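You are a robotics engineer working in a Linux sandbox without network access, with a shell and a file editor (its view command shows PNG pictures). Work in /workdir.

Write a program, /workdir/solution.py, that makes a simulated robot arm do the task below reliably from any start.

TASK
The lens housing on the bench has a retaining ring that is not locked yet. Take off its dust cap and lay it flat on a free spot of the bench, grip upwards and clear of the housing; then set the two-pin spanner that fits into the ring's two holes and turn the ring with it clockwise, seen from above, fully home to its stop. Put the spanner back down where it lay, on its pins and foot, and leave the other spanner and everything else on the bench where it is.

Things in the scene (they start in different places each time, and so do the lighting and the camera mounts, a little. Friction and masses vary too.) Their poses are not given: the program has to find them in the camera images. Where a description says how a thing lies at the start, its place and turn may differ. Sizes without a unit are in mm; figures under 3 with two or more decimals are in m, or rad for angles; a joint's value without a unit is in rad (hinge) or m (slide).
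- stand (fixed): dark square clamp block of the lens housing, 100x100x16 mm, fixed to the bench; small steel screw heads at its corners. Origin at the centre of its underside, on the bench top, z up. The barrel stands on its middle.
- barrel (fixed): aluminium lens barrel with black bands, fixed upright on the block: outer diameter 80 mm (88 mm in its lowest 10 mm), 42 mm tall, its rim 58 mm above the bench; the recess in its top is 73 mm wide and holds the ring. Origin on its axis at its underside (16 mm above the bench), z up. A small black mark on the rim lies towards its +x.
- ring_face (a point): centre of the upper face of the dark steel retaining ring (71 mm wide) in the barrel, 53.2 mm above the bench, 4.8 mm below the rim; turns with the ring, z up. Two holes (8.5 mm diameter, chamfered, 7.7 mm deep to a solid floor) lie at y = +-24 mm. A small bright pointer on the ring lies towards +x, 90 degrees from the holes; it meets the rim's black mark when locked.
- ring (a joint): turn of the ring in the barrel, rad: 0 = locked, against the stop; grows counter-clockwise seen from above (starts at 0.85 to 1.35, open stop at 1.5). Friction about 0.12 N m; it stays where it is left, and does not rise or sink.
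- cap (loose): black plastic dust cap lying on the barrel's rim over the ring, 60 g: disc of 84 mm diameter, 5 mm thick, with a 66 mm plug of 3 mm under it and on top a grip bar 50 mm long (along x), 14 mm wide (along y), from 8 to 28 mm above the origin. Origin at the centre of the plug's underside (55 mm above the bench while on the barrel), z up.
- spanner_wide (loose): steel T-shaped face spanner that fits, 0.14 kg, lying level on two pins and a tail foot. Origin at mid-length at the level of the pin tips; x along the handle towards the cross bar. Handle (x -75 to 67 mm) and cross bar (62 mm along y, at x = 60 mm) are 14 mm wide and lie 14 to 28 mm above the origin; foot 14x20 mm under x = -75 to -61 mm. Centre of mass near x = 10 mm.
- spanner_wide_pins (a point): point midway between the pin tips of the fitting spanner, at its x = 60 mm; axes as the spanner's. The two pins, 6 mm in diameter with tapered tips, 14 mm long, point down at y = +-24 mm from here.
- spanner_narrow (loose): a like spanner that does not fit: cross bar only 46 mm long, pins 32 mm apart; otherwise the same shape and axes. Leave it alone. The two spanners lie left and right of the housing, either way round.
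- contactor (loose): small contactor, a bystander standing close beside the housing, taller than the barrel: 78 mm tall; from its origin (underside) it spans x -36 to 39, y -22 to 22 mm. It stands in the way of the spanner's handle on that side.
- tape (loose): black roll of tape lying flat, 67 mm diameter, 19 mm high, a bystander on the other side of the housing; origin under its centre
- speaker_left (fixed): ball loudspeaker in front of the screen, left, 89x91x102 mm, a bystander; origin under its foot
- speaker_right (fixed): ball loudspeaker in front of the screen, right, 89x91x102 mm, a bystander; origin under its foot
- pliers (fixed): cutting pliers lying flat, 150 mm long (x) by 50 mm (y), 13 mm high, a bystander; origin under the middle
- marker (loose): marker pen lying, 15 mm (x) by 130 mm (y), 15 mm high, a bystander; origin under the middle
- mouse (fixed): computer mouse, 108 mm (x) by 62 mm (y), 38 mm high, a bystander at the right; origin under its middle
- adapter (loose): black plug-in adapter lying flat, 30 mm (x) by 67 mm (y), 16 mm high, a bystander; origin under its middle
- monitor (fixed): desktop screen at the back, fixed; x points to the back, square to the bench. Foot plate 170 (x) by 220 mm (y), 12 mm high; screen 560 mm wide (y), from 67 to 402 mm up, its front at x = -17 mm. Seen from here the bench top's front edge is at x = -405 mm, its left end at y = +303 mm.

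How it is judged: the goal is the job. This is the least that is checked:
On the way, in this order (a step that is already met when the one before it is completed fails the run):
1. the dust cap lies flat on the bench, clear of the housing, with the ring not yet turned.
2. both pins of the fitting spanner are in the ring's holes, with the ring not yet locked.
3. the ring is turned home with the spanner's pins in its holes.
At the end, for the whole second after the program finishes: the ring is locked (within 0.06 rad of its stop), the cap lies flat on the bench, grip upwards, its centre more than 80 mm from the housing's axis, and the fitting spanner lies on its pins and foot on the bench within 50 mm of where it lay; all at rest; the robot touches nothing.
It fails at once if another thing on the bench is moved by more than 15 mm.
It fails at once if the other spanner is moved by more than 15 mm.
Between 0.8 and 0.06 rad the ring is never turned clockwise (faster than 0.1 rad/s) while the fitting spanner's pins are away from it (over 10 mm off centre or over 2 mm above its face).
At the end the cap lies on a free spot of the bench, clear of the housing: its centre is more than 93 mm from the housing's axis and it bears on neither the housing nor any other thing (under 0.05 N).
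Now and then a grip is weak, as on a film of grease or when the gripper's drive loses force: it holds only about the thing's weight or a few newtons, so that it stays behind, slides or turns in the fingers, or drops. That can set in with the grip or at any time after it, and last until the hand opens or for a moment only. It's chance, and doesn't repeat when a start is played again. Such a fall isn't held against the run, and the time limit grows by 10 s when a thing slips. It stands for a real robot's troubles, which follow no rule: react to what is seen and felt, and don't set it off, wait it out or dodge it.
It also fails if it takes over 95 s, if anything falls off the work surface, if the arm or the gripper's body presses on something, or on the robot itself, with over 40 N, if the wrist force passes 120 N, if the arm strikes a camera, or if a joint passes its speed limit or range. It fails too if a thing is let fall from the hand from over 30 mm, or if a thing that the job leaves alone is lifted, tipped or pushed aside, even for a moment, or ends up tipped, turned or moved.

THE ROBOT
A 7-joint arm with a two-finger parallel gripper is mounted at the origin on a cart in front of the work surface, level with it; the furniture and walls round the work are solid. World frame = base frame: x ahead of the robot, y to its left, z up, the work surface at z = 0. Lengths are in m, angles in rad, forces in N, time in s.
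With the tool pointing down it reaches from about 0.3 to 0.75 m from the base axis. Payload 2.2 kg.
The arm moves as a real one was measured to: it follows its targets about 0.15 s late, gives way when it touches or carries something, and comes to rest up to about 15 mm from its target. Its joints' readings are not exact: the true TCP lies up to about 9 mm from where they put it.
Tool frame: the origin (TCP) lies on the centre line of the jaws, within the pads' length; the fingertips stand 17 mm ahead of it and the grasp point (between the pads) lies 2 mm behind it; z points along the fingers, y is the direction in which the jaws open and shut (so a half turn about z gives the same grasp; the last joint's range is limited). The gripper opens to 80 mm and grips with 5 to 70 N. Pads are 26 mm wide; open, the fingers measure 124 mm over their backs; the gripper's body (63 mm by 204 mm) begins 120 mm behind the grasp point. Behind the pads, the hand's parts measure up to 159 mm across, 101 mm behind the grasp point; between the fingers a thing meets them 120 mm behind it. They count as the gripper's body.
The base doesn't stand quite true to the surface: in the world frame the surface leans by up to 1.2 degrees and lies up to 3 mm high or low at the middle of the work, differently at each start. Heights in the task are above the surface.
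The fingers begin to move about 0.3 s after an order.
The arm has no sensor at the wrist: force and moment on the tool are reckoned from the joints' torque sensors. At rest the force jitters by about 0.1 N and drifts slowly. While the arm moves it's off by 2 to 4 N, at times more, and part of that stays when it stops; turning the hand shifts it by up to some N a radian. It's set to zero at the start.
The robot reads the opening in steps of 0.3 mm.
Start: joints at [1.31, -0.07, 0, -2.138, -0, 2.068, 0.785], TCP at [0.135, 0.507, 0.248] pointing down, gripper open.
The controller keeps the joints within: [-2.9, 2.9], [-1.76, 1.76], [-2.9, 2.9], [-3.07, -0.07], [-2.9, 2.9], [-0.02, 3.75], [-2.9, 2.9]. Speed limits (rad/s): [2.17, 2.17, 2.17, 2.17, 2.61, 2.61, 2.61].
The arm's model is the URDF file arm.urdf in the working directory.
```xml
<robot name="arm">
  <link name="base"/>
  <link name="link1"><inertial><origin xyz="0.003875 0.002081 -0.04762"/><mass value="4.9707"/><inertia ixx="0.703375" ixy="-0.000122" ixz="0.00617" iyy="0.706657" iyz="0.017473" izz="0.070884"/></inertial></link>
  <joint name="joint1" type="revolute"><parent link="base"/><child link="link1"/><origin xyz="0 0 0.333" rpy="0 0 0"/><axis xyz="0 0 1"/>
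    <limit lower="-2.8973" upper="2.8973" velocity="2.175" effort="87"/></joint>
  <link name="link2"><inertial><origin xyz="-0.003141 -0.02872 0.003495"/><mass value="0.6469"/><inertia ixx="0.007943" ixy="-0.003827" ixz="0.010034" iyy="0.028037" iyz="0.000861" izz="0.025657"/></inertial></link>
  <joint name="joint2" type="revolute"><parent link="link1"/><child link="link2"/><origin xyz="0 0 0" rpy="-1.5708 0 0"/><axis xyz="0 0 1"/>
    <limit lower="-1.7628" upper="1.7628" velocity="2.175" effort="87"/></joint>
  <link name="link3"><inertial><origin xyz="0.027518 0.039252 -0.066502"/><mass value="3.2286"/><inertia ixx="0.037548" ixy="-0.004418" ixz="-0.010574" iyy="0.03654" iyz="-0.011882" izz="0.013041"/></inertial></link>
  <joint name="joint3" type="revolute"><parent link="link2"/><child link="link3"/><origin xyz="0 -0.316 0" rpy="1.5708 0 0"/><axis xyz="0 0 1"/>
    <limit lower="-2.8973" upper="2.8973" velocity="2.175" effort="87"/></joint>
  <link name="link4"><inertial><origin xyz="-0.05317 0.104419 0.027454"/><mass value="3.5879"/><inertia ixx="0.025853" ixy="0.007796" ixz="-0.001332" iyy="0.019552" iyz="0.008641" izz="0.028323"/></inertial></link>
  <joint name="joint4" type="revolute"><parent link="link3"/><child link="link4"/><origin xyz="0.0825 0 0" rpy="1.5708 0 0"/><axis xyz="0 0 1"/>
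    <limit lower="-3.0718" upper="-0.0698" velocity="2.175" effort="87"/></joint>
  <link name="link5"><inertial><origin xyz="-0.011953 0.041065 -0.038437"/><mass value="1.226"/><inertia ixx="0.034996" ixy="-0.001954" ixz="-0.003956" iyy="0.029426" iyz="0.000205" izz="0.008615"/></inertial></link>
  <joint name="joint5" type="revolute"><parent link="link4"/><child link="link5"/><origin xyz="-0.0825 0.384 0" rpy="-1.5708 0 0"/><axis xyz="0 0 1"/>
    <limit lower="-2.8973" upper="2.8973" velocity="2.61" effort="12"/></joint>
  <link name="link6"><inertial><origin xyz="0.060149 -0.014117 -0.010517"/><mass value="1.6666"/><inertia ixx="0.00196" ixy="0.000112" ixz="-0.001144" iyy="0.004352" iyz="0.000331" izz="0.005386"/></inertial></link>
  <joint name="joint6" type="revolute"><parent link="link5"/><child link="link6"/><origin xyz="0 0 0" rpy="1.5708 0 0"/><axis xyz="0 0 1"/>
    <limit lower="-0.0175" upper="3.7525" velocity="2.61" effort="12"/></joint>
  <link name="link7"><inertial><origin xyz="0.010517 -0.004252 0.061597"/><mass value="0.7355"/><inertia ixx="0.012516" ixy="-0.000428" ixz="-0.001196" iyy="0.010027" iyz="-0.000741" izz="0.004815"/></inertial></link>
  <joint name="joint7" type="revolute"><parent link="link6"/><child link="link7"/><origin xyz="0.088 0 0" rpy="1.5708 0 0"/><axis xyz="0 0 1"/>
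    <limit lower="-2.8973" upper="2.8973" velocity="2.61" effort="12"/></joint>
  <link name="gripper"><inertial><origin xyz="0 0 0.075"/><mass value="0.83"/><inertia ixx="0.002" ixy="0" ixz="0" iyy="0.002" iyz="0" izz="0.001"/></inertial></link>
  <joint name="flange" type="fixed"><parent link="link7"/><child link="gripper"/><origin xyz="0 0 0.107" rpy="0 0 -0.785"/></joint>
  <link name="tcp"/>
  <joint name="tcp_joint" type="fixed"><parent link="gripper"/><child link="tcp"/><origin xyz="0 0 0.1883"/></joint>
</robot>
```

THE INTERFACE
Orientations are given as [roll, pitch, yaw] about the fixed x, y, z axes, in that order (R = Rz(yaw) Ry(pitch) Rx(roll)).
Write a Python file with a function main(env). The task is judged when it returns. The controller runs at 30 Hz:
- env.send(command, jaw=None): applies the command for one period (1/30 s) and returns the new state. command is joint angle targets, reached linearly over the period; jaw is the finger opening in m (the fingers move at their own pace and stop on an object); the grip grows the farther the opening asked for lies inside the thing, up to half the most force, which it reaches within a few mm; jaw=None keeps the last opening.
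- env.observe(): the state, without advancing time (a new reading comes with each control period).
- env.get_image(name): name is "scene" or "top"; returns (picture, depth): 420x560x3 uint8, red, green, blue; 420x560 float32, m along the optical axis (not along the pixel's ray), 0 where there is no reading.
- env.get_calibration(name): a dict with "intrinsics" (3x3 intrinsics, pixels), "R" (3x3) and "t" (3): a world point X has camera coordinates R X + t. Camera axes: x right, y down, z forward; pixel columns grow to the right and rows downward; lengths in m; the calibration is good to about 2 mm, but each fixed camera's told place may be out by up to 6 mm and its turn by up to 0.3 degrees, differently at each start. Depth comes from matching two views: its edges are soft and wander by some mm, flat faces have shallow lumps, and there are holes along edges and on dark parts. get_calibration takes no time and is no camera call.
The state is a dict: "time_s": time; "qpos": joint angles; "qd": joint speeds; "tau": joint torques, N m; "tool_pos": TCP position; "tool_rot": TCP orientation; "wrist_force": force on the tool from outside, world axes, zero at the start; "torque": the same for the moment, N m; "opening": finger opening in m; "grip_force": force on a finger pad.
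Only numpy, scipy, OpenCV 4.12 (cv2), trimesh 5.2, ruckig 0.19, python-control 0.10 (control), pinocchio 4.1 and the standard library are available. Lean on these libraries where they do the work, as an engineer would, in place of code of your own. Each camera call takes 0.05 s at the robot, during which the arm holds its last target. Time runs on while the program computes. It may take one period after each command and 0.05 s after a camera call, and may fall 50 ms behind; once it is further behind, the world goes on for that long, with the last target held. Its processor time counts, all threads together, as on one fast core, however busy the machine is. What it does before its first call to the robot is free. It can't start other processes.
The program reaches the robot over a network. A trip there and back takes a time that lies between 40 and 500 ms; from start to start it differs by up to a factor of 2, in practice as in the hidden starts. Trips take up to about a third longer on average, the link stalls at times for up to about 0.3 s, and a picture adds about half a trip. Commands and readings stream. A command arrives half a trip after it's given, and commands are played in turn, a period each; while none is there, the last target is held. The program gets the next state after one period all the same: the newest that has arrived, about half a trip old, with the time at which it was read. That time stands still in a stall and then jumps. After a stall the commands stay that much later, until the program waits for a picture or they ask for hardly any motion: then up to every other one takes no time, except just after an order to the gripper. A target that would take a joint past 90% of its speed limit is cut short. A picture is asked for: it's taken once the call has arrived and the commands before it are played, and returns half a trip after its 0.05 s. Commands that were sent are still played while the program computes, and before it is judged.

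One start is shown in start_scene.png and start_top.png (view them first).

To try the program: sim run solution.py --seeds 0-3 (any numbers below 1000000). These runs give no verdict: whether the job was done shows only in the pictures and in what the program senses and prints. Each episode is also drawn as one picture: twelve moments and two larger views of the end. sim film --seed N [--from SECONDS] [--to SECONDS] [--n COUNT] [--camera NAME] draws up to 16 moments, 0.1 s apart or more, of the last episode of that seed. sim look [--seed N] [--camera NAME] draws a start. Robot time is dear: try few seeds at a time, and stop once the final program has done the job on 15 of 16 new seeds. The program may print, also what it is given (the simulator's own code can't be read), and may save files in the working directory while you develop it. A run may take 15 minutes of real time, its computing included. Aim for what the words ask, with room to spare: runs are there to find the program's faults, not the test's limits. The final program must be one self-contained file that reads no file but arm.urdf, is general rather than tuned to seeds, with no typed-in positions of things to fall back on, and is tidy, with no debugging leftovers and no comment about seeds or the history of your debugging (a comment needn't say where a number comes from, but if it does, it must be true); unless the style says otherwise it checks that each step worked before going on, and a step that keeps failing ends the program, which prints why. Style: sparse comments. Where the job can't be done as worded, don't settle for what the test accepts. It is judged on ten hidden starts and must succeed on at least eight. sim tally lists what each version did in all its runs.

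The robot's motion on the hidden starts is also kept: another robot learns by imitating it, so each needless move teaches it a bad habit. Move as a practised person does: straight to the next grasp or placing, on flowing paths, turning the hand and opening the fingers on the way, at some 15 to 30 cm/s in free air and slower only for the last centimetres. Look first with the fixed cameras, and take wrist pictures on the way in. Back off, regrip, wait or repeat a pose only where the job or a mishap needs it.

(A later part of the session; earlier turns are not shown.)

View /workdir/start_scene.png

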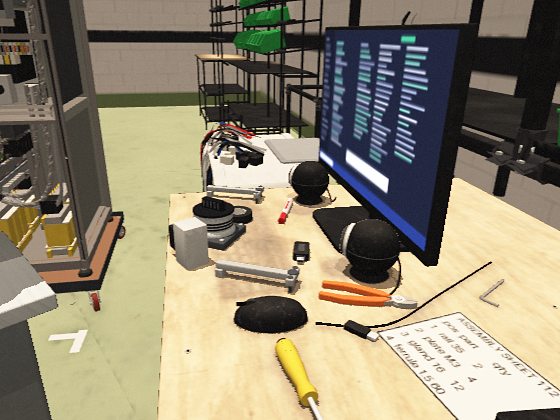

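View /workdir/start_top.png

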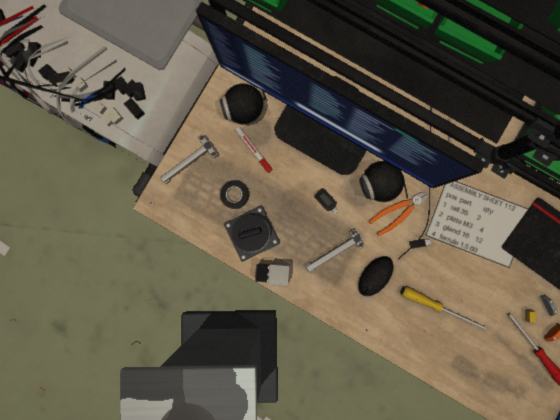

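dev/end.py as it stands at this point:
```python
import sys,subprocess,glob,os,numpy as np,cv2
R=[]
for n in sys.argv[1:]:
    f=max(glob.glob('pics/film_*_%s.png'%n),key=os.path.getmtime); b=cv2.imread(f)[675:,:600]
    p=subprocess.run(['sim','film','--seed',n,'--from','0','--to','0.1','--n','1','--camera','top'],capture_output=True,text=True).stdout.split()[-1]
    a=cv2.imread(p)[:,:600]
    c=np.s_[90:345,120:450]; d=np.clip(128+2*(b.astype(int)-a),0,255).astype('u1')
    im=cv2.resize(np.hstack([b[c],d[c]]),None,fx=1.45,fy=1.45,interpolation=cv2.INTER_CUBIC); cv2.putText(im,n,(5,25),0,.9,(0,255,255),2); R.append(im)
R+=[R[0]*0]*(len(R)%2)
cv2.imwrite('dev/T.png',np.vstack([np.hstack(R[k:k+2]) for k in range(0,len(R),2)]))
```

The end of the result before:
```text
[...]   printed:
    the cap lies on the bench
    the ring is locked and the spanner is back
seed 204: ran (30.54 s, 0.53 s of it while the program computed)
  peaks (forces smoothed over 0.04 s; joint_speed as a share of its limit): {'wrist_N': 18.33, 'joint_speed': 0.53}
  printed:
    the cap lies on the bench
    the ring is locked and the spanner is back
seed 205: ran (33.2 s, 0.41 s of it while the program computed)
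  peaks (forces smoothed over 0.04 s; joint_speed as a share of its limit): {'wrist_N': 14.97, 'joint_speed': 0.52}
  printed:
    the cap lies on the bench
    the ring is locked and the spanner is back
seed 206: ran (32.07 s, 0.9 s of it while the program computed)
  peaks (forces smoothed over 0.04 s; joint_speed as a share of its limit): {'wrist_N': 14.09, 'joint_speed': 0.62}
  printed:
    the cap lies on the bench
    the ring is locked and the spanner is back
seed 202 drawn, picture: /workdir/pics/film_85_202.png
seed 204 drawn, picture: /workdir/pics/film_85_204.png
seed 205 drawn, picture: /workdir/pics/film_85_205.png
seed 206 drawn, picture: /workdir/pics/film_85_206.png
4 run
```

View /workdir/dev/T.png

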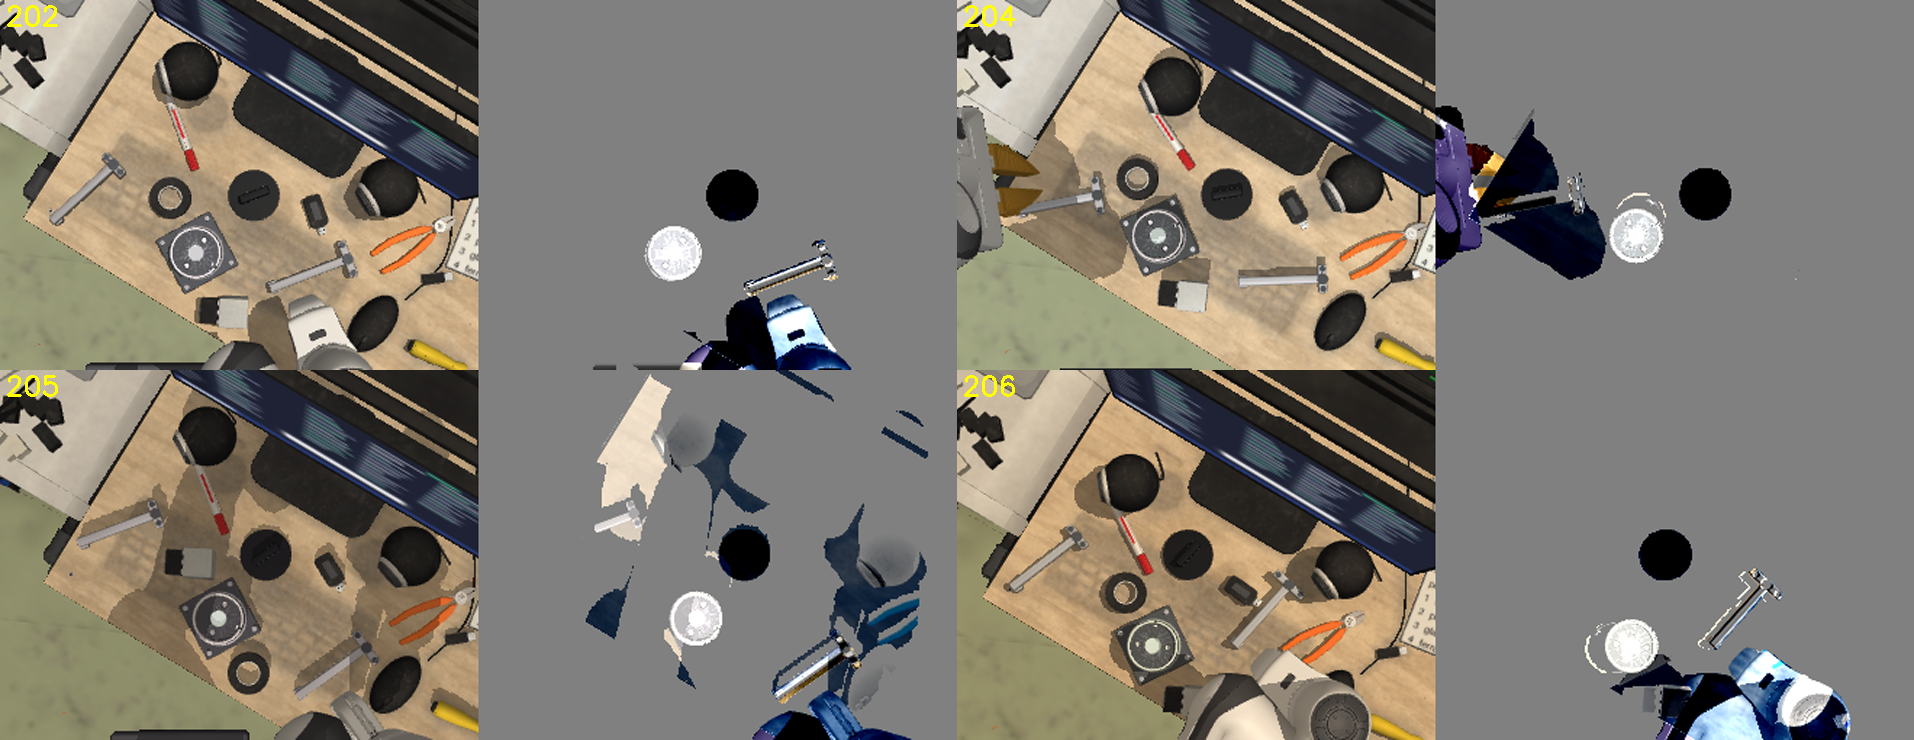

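```bash
cd /workdir && sim run solution.py --seeds 207-212 | grep -v drawn && python3 dev/end.py 207 208 209 210 211 212
```

View /workdir/dev/T.png

```text
seed 207: ran (29.78 s, 0.99 s of it while the program computed)
  peaks (forces smoothed over 0.04 s; joint_speed as a share of its limit): {'wrist_N': 14.57, 'joint_speed': 0.45}
  printed:
    the cap lies on the bench
    the ring is locked and the spanner is back
seed 208: ran (30.57 s, 1.19 s of it while the program computed)
  peaks (forces smoothed over 0.04 s; joint_speed as a share of its limit): {'wrist_N': 13.17, 'joint_speed': 0.6}
  printed:
    the cap lies on the bench
    the ring is locked and the spanner is back
seed 209: ran (29.12 s, 0.78 s of it while the program computed)
  peaks (forces smoothed over 0.04 s; joint_speed as a share of its limit): {'wrist_N': 15.66, 'joint_speed': 0.53}
  printed:
    the cap lies on the bench
    the ring is locked and the spanner is back
seed 210: ran (32.83 s, 0.63 s of it while the program computed)
  peaks (forces smoothed over 0.04 s; joint_speed as a share of its limit): {'wrist_N': 14.84, 'joint_speed': 0.61}
  printed:
    the cap lies on the bench
    the ring is locked and the spanner is back
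seed 211: ran (29.24 s, 0.25 s of it while the program computed)
  peaks (forces smoothed over 0.04 s; joint_speed as a share of its limit): {'wrist_N': 16.99, 'joint_speed': 0.74}
  printed:
    the cap lies on the bench
    the ring is locked and the spanner is back
seed 212: ran (30.22 s, 0.16 s of it while the program computed)
  peaks (forces smoothed over 0.04 s; joint_speed as a share of its limit): {'wrist_N': 13.41, 'joint_speed': 0.66}
  printed:
    the cap lies on the bench
    the ring is locked and the spanner is back
6 run
```

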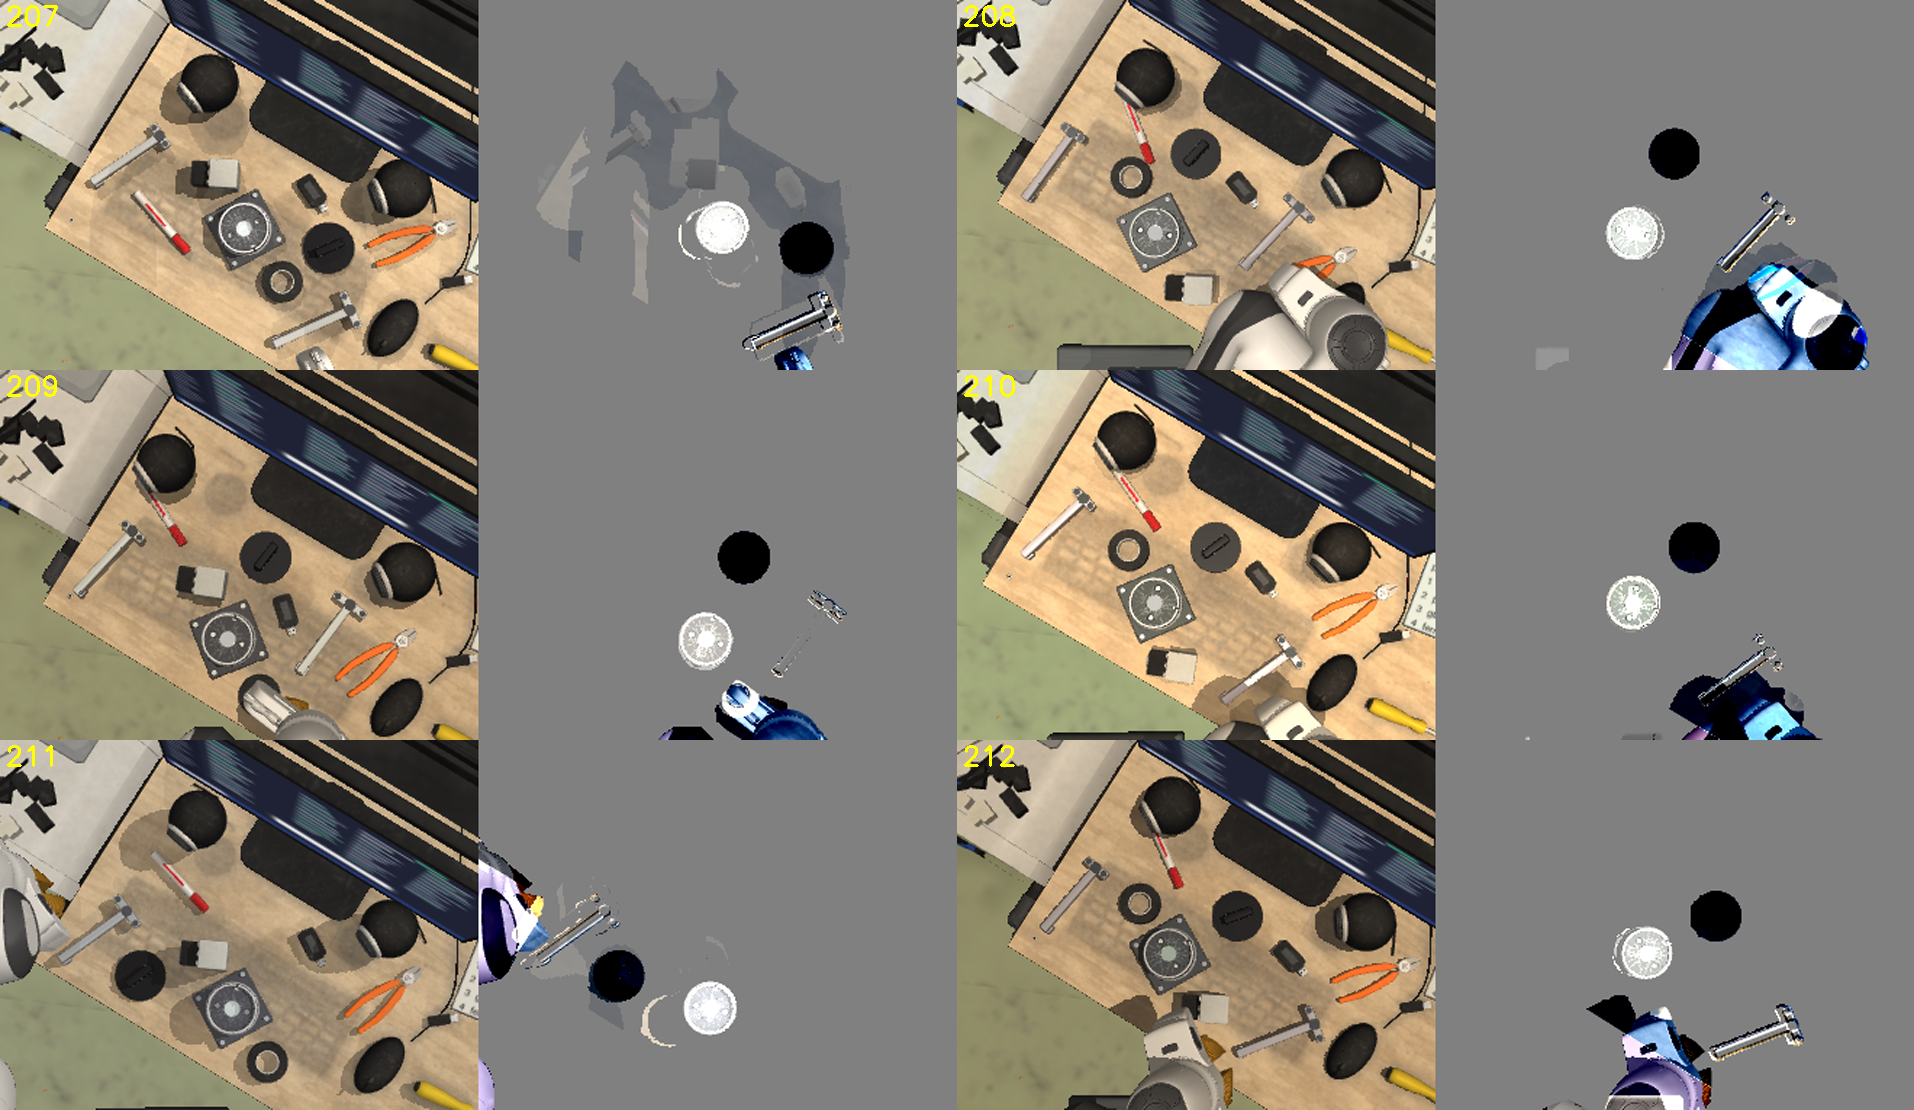

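```bash
cd /workdir && sim run solution.py --seeds 213-219 | grep -v drawn && python3 dev/end.py 213 214 215 216 217 218 219
```

View /workdir/dev/T.png

```text
seed 213: ran (28.72 s, 1.35 s of it while the program computed)
  peaks (forces smoothed over 0.04 s; joint_speed as a share of its limit): {'wrist_N': 13.54, 'joint_speed': 0.7}
  printed:
    the cap lies on the bench
    the ring is locked and the spanner is back
seed 214: ran (31.52 s, 0.72 s of it while the program computed)
  peaks (forces smoothed over 0.04 s; joint_speed as a share of its limit): {'wrist_N': 15.08, 'joint_speed': 0.54}
  printed:
    the cap lies on the bench
    the ring is locked and the spanner is back
seed 215: ran (29.5 s, 1.11 s of it while the program computed)
  peaks (forces smoothed over 0.04 s; joint_speed as a share of its limit): {'wrist_N': 12.49, 'joint_speed': 0.76}
  printed:
    the cap lies on the bench
    the ring is locked and the spanner is back
seed 216: ran (33.96 s, 1.15 s of it while the program computed)
  peaks (forces smoothed over 0.04 s; joint_speed as a share of its limit): {'wrist_N': 11.36, 'joint_speed': 0.58}
  printed:
    the cap lies on the bench
    the ring is locked and the spanner is back
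seed 217: ran (28.31 s, 0.07 s of it while the program computed)
  peaks (forces smoothed over 0.04 s; joint_speed as a share of its limit): {'wrist_N': 13.86, 'joint_speed': 0.58}
  printed:
    the cap lies on the bench
    the ring is locked and the spanner is back
seed 218: ran (28.22 s, 0.09 s of it while the program computed)
  peaks (forces smoothed over 0.04 s; joint_speed as a share of its limit): {'wrist_N': 12.0, 'joint_speed': 0.6}
  printed:
    the cap lies on the bench
    the ring is locked and the spanner is back
seed 219: ran (30.65 s, 0.33 s of it while the program computed)
  peaks (forces smoothed over 0.04 s; joint_speed as a share of its limit): {'wrist_N': 14.02, 'joint_speed': 0.53}
  printed:
    the cap lies on the bench
    the ring is locked and the spanner is back
7 run
```

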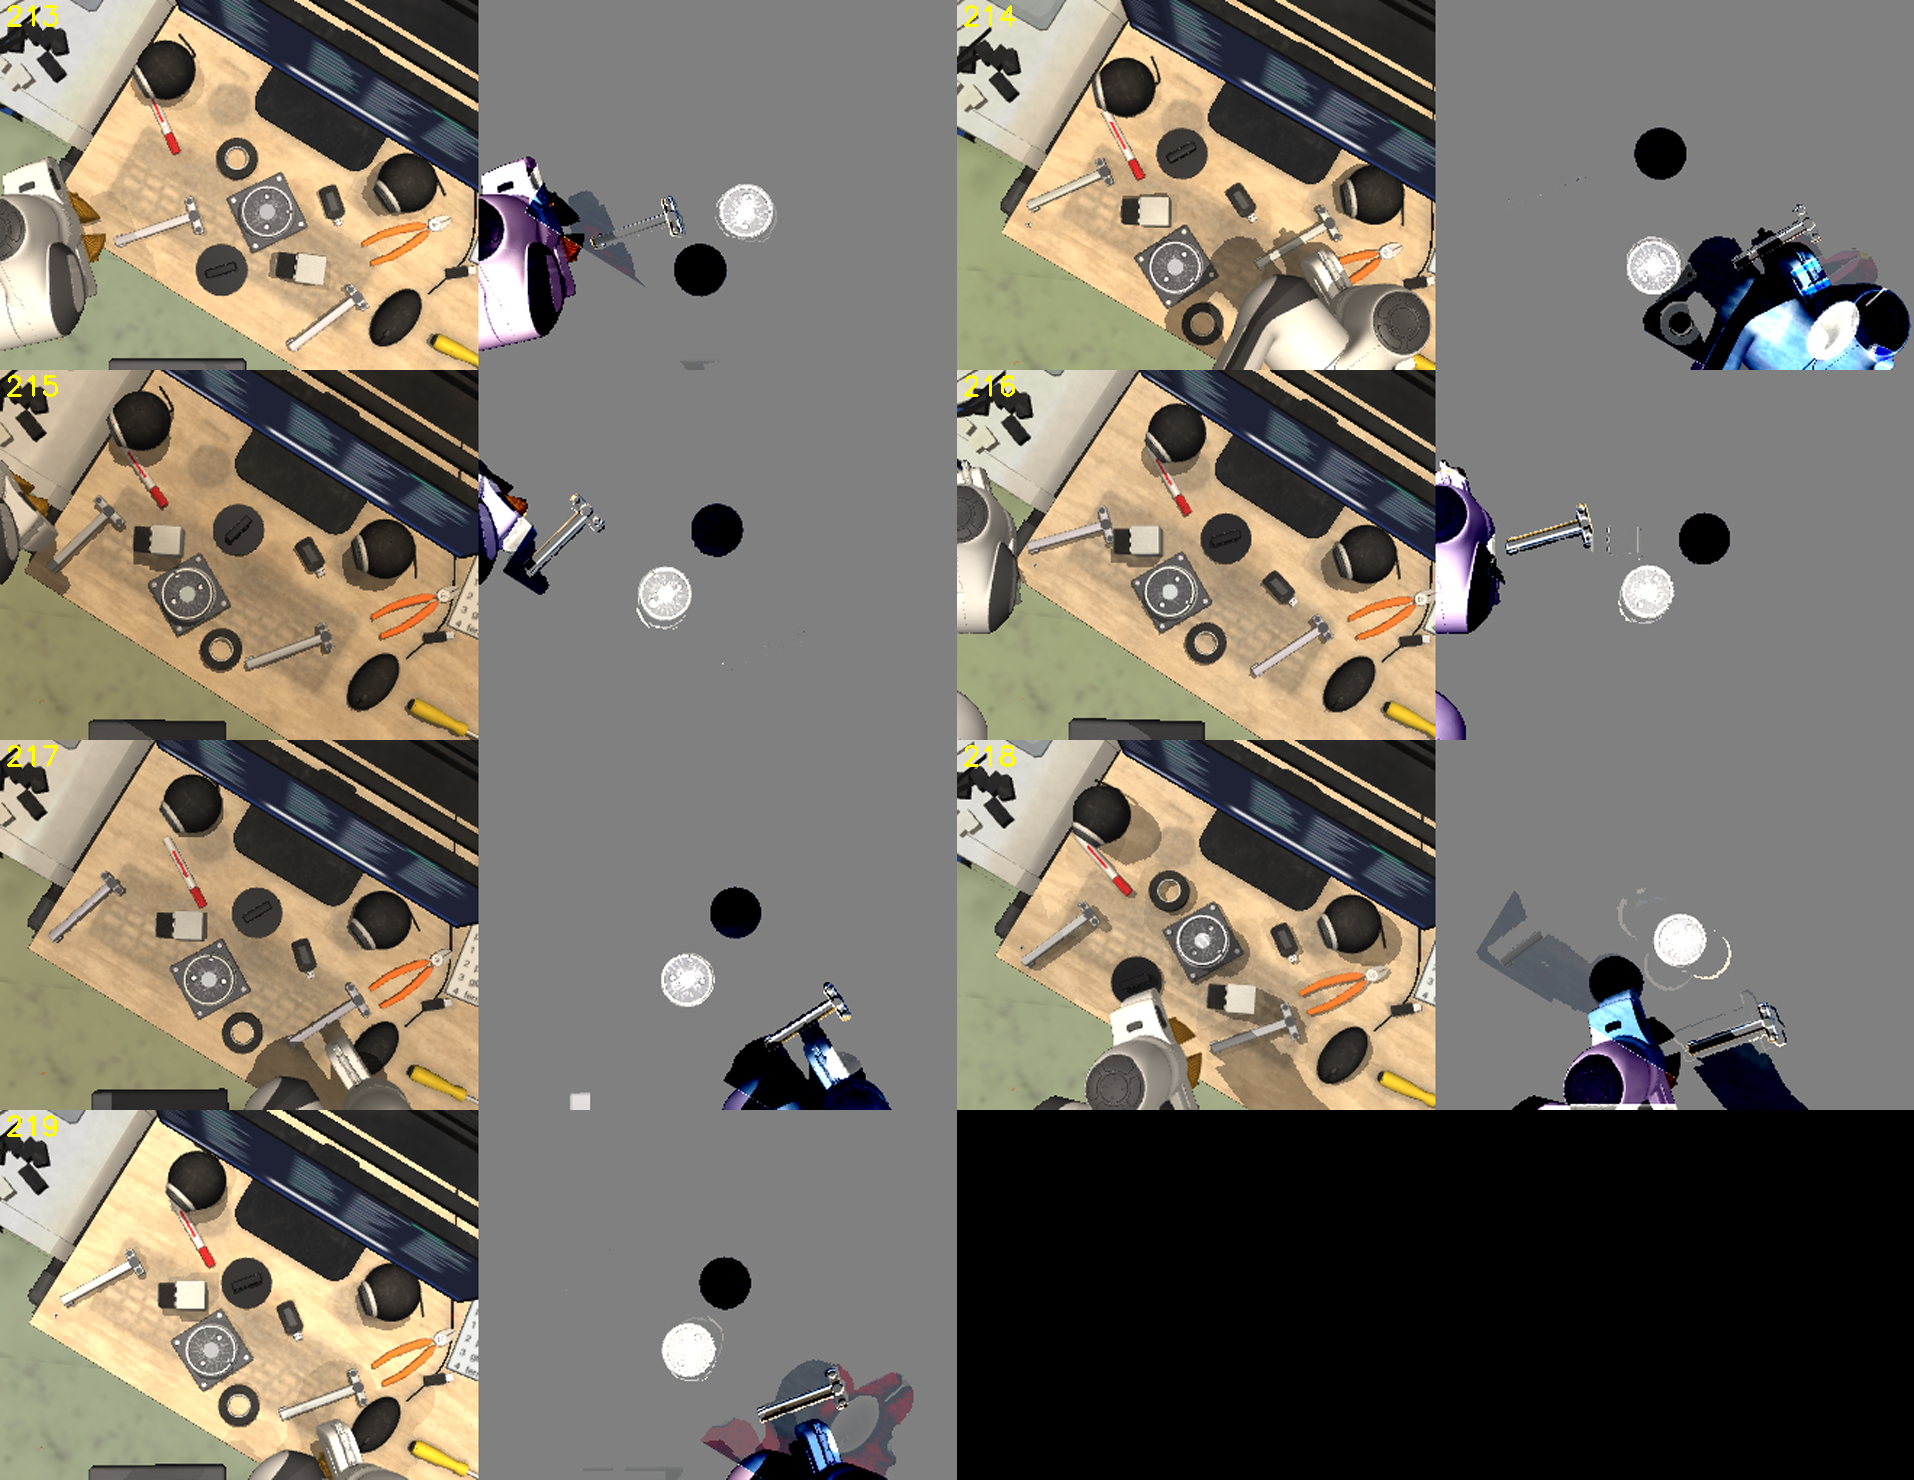

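```bash
cd /workdir && cat > dev/fin.py <<'E'
import subprocess,glob,os,numpy as np,cv2
R=[]
for n in map(str,range(204,220)):
    b=cv2.imread(max(glob.glob('pics/film_*_%s.png'%n),key=os.path.getmtime))[675:,:600]
    a=cv2.imread(max(glob.glob('pics/part_*_%s.png'%n),key=os.path.getmtime))[:,:600]
    d=cv2.GaussianBlur(np.clip(b.astype('f4')-a,0,60).mean(2),(0,0),1); k=np.zeros((51,51),'f4')-.3; cv2.circle(k,(25,25),17,1,-1)
    s=cv2.filter2D(d*(a.mean(2)<75),-1,k); s[:150]=0; s[320:]=0; s[:,:220]=0; s[:,340:]=0; y,x=np.unravel_index(s.argmax(),s.shape)
    im=cv2.resize(b[y-26:y+26,x-26:x+26],None,fx=6,fy=6,interpolation=cv2.INTER_CUBIC); cv2.putText(im,n,(5,20),0,.7,(0,255,255),2); R.append(im)
    if n=='216':
        c=np.s_[192:222,229:268]; g=lambda i:cv2.GaussianBlur(i.mean(2).astype('f4'),(0,0),1)[c]
        print(cv2.findTransformECC(g(a),g(b),np.eye(2,3,dtype='f4'),cv2.MOTION_EUCLIDEAN)[1],'px; 1 px ~ 2.3 mm')
cv2.imwrite('dev/T.png',np.vstack([np.hstack(R[k:k+4]) for k in range(0,16,4)]))
E
python3 dev/fin.py; sim tally | tail -6; grep -n "print\|seed\|open(" solution.py; wc -l solution.py
```

View /workdir/dev/T.png

```text
[[ 0.9999943   0.00338471 -0.02017585]
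 [-0.00338471  0.9999943   0.0656998 ]] px; 1 px ~ 2.3 mm
version 14, dev/cap.py: 30 runs, on seeds 100-129; peak wrist force 0 N, highest fall 0 mm, largest shift of a thing to be left alone 0 mm
version 15, dev/x.py: 6 runs, on seeds 20,104,106,109,111,124; peak wrist force 18 N, highest fall 0 mm, largest shift of a thing to be left alone 6 mm
version 16, dev/x.py: 3 runs, on seeds 102,113,124; peak wrist force 15 N, highest fall 0 mm, largest shift of a thing to be left alone 7 mm
version 17, solution.py: 2 runs, on seeds 102,129; peak wrist force 14 N, highest fall 0 mm, largest shift of a thing to be left alone 8 mm
version 18, solution.py: 4 runs, on seeds 200-203; peak wrist force 17 N, highest fall 0 mm, largest shift of a thing to be left alone 6 mm
version 19, solution.py as it stands: 17 runs, on seeds 202,204-219; peak wrist force 18 N, highest fall 0 mm, largest shift of a thing to be left alone 8 mm
939:                print("cap:", mishap)
1065:                print("spanner:", mishap)
1088:                print("spanner:", mishap)
1104:        print("the cap lies on the bench")
1106:        print("the ring is locked and the spanner is back")
1108:        print("stopped:", reason)
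1108 solution.py
```

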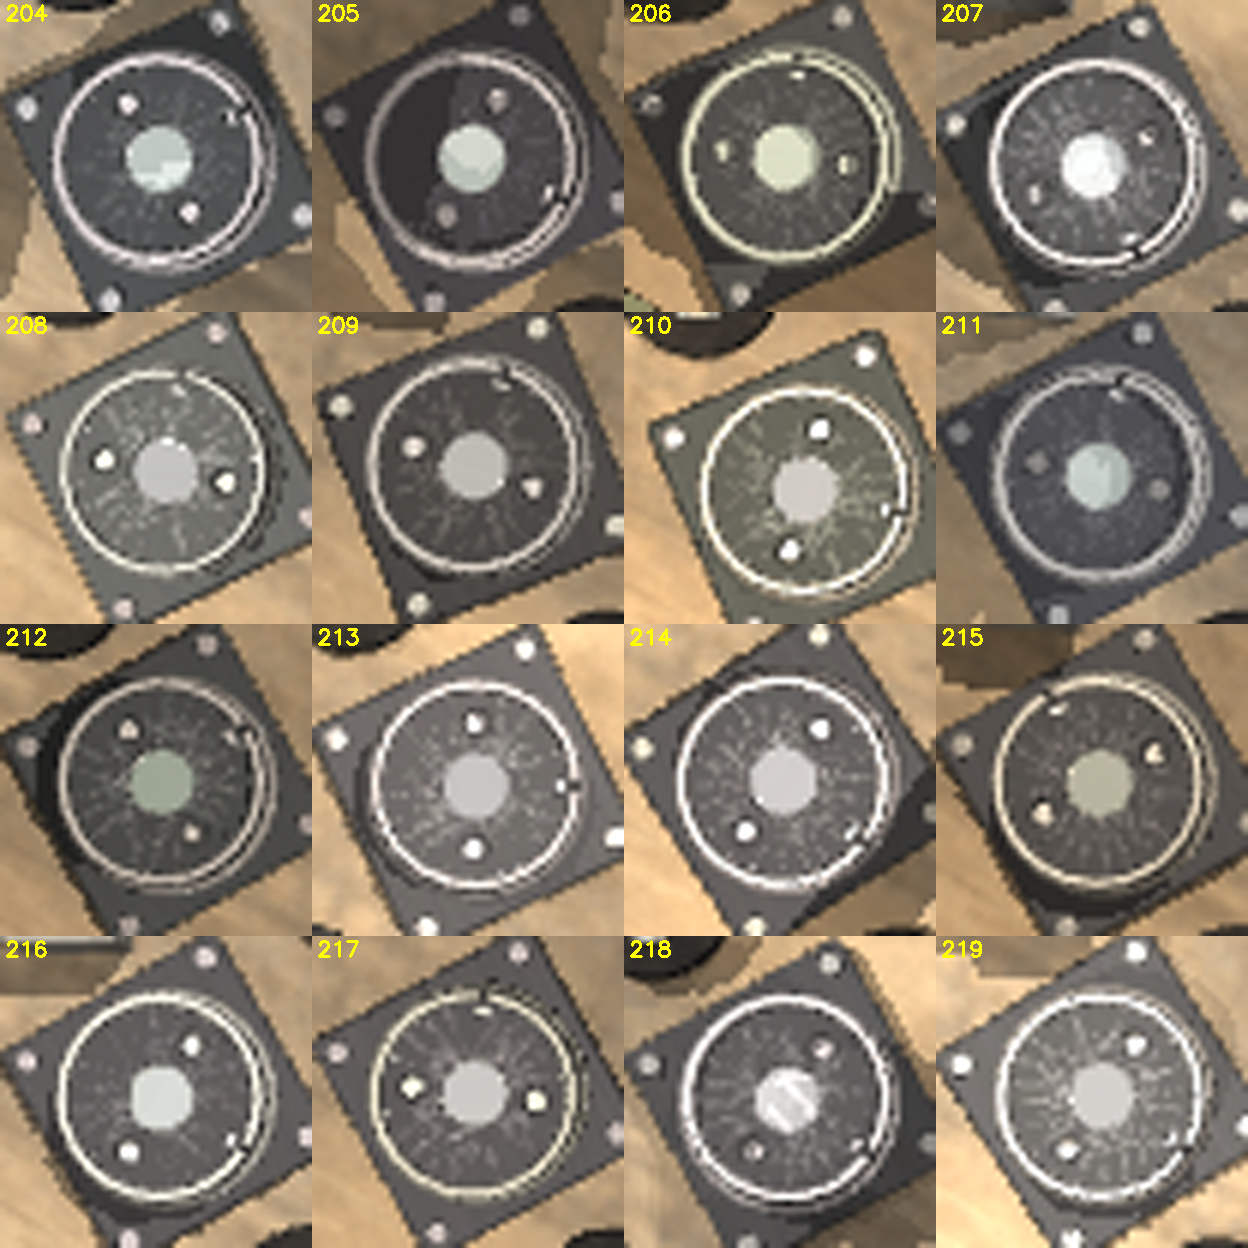

